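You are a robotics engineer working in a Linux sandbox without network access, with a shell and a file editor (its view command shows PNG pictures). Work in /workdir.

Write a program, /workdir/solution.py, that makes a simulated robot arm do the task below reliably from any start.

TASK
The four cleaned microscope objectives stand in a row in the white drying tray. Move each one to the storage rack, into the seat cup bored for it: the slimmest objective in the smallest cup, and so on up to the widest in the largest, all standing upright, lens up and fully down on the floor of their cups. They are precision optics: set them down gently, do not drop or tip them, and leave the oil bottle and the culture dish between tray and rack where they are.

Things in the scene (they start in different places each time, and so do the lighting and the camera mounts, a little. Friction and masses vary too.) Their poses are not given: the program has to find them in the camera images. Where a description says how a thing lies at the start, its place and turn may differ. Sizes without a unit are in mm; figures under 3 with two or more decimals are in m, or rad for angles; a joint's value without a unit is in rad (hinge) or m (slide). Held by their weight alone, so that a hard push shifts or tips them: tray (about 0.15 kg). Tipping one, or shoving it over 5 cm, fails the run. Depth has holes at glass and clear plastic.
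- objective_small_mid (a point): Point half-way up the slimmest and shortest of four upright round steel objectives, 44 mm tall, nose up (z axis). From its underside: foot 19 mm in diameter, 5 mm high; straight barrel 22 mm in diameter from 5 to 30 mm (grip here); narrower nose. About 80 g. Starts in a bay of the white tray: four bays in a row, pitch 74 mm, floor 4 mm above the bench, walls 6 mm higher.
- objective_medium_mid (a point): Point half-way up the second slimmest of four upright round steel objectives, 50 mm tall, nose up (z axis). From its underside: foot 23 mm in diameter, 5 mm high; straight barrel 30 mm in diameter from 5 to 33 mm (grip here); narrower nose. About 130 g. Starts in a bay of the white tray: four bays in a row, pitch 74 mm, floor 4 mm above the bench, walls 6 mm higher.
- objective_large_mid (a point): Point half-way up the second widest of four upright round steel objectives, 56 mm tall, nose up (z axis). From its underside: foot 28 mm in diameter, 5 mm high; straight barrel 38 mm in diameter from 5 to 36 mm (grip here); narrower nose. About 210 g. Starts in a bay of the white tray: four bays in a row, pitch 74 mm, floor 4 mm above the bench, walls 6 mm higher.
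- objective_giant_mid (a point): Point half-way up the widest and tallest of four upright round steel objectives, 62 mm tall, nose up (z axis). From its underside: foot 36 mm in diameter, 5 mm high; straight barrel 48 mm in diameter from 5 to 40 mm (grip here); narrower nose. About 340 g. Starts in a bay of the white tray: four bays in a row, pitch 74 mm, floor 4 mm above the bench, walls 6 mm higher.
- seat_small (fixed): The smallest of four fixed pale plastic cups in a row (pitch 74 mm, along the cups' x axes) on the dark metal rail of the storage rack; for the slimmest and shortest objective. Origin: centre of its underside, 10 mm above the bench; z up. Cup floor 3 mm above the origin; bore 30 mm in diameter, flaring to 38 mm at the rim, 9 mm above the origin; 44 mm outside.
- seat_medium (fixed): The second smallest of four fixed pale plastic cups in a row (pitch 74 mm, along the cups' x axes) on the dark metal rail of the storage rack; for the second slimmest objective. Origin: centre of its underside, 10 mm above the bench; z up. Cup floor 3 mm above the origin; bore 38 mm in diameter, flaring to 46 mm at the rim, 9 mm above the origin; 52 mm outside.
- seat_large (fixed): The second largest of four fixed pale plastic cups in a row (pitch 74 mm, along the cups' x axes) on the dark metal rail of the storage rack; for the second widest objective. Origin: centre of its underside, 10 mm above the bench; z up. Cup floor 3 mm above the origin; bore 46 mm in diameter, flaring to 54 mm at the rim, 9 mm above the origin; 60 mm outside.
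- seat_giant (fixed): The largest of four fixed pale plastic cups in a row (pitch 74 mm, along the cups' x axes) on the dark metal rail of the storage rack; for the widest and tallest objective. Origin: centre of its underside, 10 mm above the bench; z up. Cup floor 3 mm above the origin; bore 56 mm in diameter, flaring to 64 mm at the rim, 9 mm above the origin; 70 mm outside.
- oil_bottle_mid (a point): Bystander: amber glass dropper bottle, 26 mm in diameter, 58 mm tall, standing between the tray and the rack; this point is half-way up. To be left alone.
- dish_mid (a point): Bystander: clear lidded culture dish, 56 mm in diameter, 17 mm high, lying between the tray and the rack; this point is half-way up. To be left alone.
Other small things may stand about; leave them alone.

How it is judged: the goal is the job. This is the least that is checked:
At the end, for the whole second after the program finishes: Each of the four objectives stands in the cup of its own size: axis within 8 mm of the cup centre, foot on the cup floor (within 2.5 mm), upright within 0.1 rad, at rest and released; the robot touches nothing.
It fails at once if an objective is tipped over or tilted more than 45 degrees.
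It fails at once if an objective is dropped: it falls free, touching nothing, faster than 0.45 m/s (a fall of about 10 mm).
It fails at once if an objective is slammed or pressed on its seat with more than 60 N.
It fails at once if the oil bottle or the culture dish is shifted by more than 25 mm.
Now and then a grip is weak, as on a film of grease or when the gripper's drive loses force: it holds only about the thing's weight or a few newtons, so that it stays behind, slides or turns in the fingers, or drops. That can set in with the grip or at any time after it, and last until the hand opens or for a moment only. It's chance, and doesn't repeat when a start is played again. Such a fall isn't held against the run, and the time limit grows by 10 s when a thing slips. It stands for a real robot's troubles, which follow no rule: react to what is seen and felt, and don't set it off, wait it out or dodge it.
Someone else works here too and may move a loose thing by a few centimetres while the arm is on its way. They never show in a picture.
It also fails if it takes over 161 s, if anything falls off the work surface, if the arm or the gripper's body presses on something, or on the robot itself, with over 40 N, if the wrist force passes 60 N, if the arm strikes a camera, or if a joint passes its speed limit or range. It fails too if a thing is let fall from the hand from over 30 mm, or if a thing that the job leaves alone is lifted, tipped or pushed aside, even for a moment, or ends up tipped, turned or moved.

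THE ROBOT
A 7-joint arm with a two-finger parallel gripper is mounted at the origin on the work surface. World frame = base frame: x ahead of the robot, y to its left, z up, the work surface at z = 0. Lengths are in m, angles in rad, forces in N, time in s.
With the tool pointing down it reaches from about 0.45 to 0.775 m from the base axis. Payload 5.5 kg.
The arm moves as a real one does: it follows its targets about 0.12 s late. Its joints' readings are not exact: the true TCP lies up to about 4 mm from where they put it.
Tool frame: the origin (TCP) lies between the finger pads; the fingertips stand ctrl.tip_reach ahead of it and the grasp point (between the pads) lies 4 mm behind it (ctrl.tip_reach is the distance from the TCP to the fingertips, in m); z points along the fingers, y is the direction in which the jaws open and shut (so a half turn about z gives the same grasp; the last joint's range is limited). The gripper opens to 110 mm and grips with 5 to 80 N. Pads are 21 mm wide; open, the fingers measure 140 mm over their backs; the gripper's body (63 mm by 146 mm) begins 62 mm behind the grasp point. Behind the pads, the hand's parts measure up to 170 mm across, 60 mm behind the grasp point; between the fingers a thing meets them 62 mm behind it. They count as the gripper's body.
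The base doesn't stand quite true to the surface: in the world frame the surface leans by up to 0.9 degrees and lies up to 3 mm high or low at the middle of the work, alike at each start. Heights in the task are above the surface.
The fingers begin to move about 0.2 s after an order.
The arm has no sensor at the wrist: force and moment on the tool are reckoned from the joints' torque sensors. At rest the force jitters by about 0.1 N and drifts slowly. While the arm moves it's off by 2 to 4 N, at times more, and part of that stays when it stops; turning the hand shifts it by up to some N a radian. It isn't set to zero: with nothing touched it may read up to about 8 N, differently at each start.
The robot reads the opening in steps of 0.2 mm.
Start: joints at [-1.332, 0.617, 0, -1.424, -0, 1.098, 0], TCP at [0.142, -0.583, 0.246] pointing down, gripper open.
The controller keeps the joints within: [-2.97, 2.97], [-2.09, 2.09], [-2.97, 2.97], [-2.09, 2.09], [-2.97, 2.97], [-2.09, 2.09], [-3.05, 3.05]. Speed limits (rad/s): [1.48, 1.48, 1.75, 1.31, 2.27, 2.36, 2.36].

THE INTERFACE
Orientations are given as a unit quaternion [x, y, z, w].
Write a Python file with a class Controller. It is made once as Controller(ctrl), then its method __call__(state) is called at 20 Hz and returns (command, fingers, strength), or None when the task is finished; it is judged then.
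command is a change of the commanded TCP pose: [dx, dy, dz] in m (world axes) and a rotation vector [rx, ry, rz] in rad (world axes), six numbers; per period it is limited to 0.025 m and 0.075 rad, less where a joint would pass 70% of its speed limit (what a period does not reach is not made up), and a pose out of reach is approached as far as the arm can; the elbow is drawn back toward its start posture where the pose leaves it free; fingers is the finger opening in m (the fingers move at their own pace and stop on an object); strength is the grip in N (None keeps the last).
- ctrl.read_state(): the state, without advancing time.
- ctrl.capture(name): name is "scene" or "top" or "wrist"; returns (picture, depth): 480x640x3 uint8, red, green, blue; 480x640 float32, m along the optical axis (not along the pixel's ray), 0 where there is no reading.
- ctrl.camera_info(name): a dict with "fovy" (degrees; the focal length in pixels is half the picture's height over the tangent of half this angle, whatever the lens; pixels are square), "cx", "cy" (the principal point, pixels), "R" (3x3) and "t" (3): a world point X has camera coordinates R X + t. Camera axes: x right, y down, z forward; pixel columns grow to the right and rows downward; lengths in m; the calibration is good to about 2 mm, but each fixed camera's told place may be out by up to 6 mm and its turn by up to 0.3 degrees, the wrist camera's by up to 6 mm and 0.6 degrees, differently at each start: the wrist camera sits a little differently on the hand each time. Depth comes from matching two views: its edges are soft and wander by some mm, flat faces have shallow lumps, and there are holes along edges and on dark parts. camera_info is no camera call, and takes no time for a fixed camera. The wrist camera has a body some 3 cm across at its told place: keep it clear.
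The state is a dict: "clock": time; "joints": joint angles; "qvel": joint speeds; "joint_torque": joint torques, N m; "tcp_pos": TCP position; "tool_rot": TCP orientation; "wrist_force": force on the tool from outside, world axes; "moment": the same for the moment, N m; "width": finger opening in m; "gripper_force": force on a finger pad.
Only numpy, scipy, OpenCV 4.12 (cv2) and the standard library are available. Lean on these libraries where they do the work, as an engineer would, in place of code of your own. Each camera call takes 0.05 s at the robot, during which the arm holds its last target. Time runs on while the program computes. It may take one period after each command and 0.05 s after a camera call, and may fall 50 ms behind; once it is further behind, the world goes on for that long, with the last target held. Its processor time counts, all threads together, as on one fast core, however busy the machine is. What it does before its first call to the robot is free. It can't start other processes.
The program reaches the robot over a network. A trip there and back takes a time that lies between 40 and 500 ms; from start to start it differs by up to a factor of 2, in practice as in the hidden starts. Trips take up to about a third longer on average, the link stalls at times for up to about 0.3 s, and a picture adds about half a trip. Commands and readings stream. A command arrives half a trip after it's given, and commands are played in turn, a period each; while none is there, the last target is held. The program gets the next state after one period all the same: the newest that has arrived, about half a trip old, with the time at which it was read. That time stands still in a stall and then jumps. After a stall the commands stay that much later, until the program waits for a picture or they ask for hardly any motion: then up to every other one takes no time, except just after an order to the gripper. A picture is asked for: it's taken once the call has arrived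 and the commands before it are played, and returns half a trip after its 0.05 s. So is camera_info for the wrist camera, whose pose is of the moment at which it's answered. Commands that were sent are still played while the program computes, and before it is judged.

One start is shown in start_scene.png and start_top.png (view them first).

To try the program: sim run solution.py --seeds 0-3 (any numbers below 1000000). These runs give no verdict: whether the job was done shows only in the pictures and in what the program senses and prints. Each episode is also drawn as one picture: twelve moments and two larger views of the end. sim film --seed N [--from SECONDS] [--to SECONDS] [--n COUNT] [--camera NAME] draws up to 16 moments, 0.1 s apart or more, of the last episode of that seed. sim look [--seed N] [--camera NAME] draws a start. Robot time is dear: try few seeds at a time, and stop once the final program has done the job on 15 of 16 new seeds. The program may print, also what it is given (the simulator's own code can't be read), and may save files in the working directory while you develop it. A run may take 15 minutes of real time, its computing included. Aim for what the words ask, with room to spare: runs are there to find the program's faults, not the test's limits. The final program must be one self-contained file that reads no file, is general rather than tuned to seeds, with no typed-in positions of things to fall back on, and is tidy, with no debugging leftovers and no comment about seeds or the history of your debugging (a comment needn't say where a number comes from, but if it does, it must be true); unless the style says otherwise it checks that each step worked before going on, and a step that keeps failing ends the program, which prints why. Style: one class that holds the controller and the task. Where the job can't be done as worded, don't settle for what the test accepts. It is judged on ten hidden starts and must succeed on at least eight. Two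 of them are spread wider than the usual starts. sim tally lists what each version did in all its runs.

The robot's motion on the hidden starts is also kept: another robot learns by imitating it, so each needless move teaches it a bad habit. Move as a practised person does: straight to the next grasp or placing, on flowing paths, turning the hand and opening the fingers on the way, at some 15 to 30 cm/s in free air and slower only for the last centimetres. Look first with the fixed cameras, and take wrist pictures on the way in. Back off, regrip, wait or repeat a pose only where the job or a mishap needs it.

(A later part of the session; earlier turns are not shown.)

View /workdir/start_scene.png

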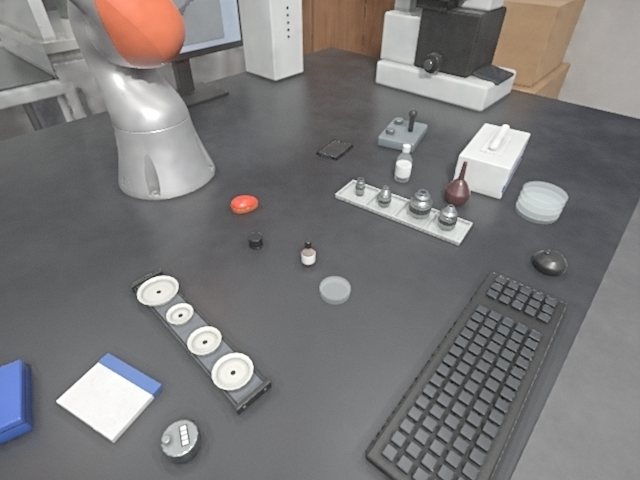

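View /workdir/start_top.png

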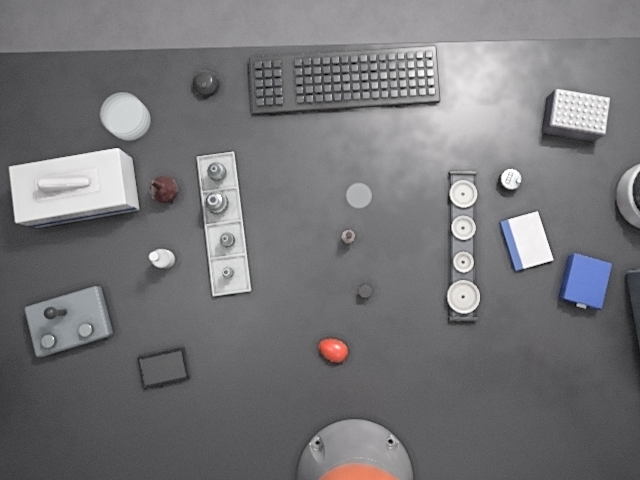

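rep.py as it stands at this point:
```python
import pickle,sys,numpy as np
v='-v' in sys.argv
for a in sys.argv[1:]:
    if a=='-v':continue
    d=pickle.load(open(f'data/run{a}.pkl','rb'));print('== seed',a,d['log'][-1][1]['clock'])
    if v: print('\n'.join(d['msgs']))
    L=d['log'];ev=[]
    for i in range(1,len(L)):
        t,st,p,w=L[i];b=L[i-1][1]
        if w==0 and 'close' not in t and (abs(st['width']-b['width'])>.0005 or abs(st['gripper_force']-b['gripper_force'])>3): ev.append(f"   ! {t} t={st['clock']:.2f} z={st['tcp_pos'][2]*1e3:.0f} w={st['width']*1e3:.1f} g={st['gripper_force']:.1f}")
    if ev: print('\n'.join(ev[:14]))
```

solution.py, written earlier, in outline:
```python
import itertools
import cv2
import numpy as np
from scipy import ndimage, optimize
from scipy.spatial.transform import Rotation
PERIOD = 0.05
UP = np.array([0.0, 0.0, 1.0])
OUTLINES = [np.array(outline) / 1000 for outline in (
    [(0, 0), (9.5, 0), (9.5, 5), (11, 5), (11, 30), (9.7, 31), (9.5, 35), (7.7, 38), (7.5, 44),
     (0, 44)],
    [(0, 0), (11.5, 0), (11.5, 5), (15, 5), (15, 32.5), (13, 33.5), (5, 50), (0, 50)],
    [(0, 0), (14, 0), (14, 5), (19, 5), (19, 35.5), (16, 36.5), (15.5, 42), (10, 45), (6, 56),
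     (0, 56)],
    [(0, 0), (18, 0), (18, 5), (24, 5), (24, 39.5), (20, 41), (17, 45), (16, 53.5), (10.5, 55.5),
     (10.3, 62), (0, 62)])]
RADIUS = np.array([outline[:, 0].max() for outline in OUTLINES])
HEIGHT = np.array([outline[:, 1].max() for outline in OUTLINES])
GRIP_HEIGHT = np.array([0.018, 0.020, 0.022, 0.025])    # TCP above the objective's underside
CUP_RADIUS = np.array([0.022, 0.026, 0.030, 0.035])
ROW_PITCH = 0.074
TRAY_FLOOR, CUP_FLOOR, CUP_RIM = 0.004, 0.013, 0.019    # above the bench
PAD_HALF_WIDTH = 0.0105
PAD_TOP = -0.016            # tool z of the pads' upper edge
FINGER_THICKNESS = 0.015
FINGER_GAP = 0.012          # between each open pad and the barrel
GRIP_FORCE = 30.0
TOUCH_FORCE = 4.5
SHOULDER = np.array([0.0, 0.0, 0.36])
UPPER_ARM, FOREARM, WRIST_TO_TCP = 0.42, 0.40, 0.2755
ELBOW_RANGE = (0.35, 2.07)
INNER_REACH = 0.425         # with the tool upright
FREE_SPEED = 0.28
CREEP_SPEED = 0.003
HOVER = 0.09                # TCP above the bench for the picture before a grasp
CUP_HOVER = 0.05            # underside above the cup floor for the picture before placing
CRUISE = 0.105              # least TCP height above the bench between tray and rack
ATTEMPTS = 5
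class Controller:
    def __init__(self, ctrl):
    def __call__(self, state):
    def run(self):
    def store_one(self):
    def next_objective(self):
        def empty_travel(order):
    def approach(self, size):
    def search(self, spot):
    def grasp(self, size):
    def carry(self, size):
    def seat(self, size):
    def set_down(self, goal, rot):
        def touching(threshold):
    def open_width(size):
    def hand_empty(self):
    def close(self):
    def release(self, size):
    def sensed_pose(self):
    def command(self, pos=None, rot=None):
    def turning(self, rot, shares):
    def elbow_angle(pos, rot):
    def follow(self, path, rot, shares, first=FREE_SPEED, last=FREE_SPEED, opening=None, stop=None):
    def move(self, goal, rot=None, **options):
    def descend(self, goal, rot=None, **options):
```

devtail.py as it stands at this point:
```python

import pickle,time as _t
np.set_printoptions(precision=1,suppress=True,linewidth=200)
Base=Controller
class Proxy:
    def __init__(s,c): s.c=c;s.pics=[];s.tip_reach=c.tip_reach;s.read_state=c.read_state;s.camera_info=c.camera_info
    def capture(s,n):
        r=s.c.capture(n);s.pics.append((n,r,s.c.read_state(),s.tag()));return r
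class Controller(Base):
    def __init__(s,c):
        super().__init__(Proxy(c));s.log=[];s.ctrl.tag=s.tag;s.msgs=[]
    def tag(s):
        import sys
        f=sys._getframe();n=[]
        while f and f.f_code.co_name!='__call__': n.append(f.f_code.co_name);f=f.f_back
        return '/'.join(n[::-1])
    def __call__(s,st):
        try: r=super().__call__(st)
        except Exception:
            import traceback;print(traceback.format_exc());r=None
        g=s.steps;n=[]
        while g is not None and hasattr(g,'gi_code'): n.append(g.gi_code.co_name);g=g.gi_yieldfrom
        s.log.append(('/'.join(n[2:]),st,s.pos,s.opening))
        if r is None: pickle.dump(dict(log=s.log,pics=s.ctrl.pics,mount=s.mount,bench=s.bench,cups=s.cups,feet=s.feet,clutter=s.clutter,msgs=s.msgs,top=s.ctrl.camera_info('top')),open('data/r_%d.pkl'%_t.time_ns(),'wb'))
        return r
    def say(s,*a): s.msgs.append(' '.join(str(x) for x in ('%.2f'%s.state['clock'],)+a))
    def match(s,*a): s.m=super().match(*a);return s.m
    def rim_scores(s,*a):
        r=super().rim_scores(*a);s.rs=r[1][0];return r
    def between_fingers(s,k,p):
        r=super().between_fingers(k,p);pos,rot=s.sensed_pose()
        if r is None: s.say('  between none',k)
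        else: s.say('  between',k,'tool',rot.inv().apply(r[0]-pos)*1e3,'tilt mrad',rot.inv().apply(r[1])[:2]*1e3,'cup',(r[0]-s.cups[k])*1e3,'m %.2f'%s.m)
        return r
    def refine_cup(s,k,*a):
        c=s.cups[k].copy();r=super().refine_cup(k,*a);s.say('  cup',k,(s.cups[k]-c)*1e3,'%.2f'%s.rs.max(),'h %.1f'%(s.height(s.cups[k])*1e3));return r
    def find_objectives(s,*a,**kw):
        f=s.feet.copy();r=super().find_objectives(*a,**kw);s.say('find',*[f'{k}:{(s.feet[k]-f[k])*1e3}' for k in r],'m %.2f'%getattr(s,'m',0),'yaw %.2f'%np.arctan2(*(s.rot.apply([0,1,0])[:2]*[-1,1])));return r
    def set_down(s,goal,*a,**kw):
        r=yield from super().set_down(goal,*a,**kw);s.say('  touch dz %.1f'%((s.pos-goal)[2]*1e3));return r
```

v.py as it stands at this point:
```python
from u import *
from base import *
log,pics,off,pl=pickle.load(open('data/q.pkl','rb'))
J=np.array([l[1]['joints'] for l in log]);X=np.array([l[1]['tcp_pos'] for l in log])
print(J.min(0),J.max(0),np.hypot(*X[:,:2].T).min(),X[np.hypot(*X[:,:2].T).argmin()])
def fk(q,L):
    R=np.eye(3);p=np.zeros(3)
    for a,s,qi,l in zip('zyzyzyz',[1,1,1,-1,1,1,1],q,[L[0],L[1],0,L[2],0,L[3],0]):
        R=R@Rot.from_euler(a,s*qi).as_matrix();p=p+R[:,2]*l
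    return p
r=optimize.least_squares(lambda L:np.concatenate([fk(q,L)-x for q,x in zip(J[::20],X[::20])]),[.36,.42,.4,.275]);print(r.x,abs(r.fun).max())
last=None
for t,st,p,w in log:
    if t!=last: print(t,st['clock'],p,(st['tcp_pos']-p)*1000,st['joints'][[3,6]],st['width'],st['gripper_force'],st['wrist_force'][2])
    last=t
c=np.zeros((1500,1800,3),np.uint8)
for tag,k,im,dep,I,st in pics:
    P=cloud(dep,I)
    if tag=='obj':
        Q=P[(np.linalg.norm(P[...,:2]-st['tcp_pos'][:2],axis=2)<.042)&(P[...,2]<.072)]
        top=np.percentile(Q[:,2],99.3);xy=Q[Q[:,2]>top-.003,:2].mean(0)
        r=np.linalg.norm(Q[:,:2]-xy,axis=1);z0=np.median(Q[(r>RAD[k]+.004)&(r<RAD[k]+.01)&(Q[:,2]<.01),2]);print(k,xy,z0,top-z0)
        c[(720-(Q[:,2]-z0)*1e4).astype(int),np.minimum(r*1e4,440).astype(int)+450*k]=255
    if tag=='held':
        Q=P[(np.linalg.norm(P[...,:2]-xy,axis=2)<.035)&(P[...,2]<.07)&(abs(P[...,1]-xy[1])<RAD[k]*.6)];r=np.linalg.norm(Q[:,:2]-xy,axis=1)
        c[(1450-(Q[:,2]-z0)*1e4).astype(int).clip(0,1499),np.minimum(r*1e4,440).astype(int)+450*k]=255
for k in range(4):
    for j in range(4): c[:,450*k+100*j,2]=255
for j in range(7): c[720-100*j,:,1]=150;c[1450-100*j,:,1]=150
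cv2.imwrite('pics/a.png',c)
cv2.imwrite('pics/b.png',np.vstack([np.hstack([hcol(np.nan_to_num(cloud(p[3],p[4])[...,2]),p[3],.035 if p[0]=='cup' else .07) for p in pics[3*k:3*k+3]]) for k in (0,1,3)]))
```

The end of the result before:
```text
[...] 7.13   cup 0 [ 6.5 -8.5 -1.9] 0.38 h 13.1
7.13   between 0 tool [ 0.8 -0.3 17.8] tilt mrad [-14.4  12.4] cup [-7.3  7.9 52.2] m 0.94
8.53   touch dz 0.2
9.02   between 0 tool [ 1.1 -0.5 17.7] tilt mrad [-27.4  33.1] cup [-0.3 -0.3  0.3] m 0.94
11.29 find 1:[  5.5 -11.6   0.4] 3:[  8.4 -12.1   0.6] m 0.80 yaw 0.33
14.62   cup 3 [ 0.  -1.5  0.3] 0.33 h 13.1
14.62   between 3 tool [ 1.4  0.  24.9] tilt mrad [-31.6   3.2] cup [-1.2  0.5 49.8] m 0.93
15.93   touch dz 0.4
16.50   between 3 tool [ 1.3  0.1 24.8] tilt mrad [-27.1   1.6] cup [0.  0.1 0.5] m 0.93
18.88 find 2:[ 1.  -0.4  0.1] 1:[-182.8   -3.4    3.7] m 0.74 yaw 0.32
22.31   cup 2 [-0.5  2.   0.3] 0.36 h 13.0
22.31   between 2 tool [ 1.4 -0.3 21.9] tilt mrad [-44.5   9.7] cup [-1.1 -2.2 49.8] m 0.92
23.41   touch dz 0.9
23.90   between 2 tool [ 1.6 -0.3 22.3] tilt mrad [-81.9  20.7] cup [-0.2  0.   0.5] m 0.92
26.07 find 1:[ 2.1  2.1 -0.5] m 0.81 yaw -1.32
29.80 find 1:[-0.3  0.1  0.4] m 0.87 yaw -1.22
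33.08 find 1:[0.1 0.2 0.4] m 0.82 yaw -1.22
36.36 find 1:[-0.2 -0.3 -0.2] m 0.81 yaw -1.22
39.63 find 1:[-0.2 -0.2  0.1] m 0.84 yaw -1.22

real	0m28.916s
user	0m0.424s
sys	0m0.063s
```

View /workdir/pics/film_20_1.png

```bash
cd /workdir; cd data; mv run0.pkl t; mv run1.pkl run0.pkl; mv run2.pkl run1.pkl; mv t run2.pkl; cd ..
python3 - <<'E'
s=open('devtail.py').read()
s=s.replace("if r is None: pickle","if r is None: tok=_t.time_ns();print('TOKEN',tok);pickle").replace("%_t.time_ns(),'wb'","%tok,'wb'")
open('devtail.py','w').write(s)
E
cat > go.sh <<'E'
#!/bin/bash
cd /workdir; cat solution.py devtail.py $EXTRA > dev.py; rm -f data/r_*
sim run dev.py --seeds $1-$2 > out.txt; sed 's/peaks (.*limit)//' out.txt | grep -v 'printed:\|TOKEN\|drawn'; grep drawn out.txt | tail -1
awk '/^seed/{s=$2;sub(":","",s)} /TOKEN/{system("mv data/r_"$2".pkl data/run"s".pkl")}' out.txt
python3 rep.py $3 $(seq $1 $2)
E
cat > off.py <<'E'
import pickle,numpy as np,cv2
from solution import *
np.set_printoptions(precision=2,suppress=True,linewidth=170)
class Fake:
    tip_reach=.008
    def capture(s,n): return s.p[1]
    def read_state(s): return s.p[2]
def views(seed):
    d=pickle.load(open(f'data/run{seed}.pkl','rb'))
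    for p in d['pics']:
        if p[0]!='wrist' or 'calibrate' in p[3]: continue
        f=Fake();f.p=p;c=Controller(f);c.mount=d['mount'];c.bench=d['bench'].copy();c.cups=d['cups'].copy();c.feet=d['feet'].copy();c.clutter=d['clutter'];c.state=p[2];c.pos,c.rot=c.sensed_pose()
        yield c,p
E
cat > v.py <<'E'
from off import *
d=pickle.load(open('data/run0.pkl','rb'));last=None
for t,st,p,w in d['log']:
    if t!=last and st['clock']<18: print(t,st['clock'])
    last=t
    if ('set_down' in t or 'release' in t) and p[2]<.0365+0 and 16<st['clock']<18 or st['wrist_force'][2]>5: print('   ',t[-20:],st['clock'],round(p[2]*1e3,1),(st['tcp_pos']-p)*1e3,st['wrist_force'],st['width'])
img=np.zeros((1400,1800,3),np.uint8)
for s in range(3):
  for c,p in views(s):
    P=c.wrist_view()[1]
    if 'find_obj' in p[3]:
        c.level_bench(P);c.feet[:]=9;ks=c.find_objectives();col=(0,255,0)
    elif p[2]['gripper_force']<5: ks=range(4);col=(255,255,255)
    else: continue
    for k in ks:
        if np.linalg.norm((c.feet[k]-c.pos)[:2])>.1: continue
        Q=P[(np.linalg.norm(P[...,:2]-c.feet[k,:2],axis=2)<RADIUS[k]+.004)&(P[...,2]>c.feet[k,2]+.009)&(P[...,2]<c.feet[k,2]+.065)]
        if len(Q)<100: continue
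        f,_=c.fit_objective(Q,k,c.feet[k],UP);r=np.linalg.norm((Q-f)[:,:2],axis=1)
        cc=col if np.linalg.norm((c.feet[k]-c.pos)[:2])<.02 else (255,120,0)
        img[(1380-(Q[:,2]-f[2])*2e4).astype(int).clip(0,1399),(r*1.8e4).astype(int).clip(0,449)+450*k]=cc
for k in range(4): cv2.polylines(img,[(OUTLINES[k]*[1.8e4,-2e4]+[450*k,1380]).astype(np.int32)],False,(0,0,255))
cv2.imwrite('pics/a.png',img)
E
python3 v.py
```

View /workdir/pics/a.png

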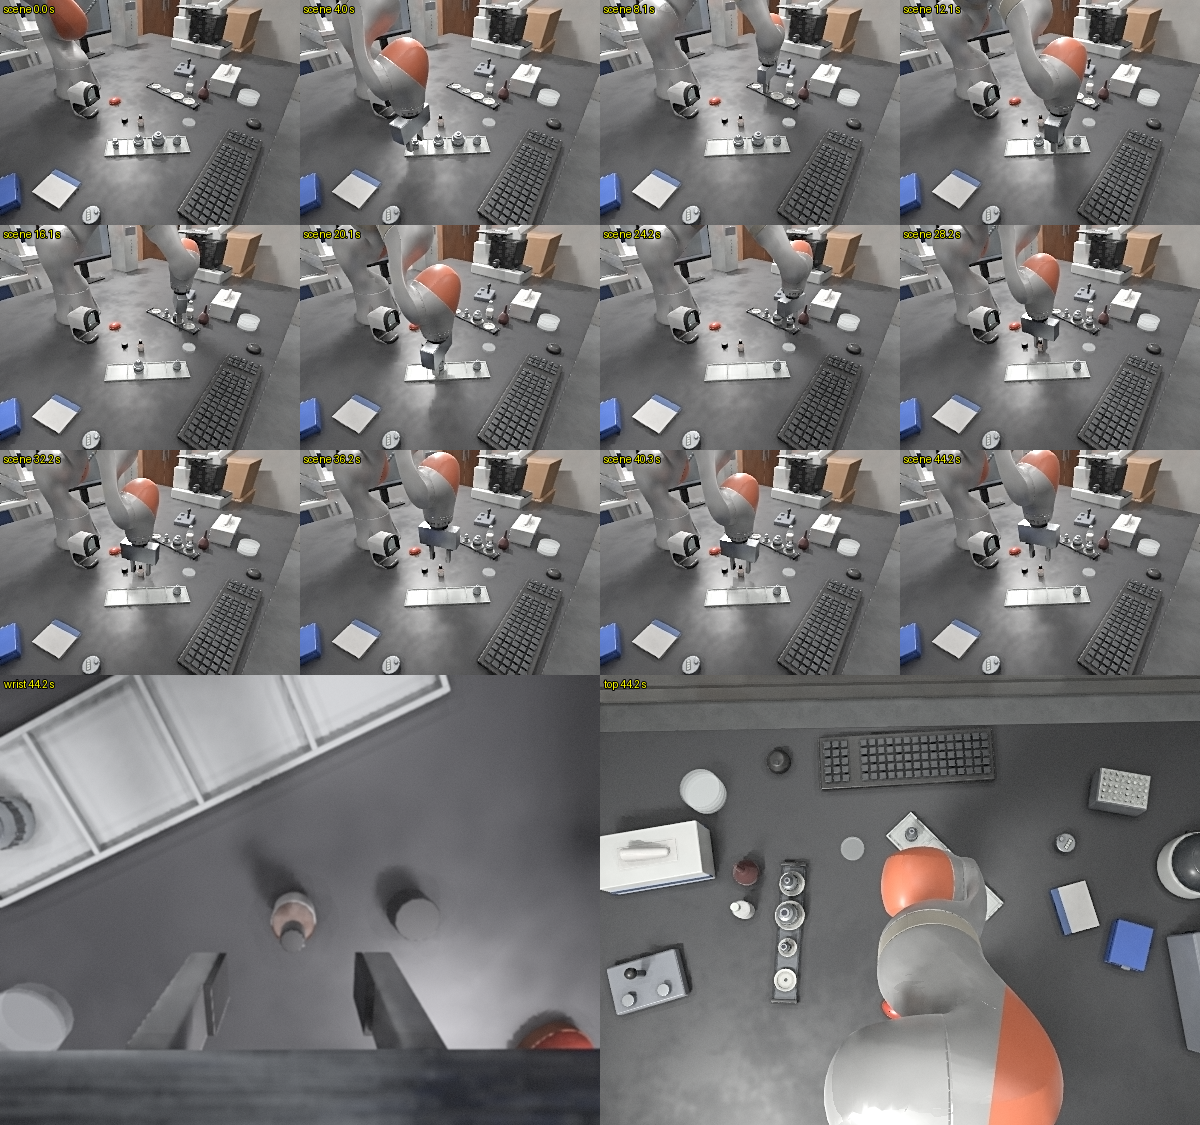

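```text
approach/travel/follow 0.0
approach/travel/settle 4.275
grasp/descend/follow 4.4833
grasp/close 5.3667
carry/travel/follow 5.7667
carry/travel/settle 7.8167
seat/set_down/set_down/descend/follow 7.9667
seat/set_down/set_down 9.0
    at/set_down/set_down 9.4417 33.7 [0.01 0.02 0.  ] [-6.91  1.27  7.12] 0.029559
seat/release 9.45
    seat/release 9.45 33.7 [ 0.01  0.02 -0.01] [-7.01  1.37  8.29] 0.029559
    seat/release 9.5417 33.7 [ 0.05  0.02 -0.12] [-9.25  2.64 22.23] 0.029559
    seat/release 9.5917 33.7 [ 0.06  0.03 -0.14] [-10.07   3.02  25.62] 0.029559
    seat/release 9.6417 33.7 [ 0.03  0.03 -0.06] [-7.84  0.94 13.53] 0.029559
approach/travel/follow 9.8917
approach/travel/settle 12.2167
grasp/descend/follow 12.3667
grasp/close 13.2
carry/travel/follow 13.65
carry/travel/settle 15.8
seat/set_down/set_down/descend/follow 15.9583
seat/set_down/set_down 16.9333
    at/set_down/set_down 16.9333 36.5 [-0.12  0.04  2.06] [-3.28 -1.17 -8.53] 0.037575
    at/set_down/set_down 16.9917 36.3 [-0.11  0.04  1.27] [-3.37 -1.57 -8.31] 0.037575
    at/set_down/set_down 17.0417 36.2 [-0.11  0.04  0.9 ] [-3.79 -1.1  -7.36] 0.037575
    at/set_down/set_down 17.0917 36.0 [-0.1   0.03  0.75] [-3.56 -0.74 -6.9 ] 0.037575
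seat/release 17.1833
approach/travel/follow 17.5833
    seat/release 25.4167 31.6 [ 0.08 -0.01 -0.06] [-6.24  0.47  5.99] 0.021376
    seat/release 25.4583 31.6 [ 0.14 -0.02 -0.1 ] [-7.12  0.62  9.06] 0.021376
```

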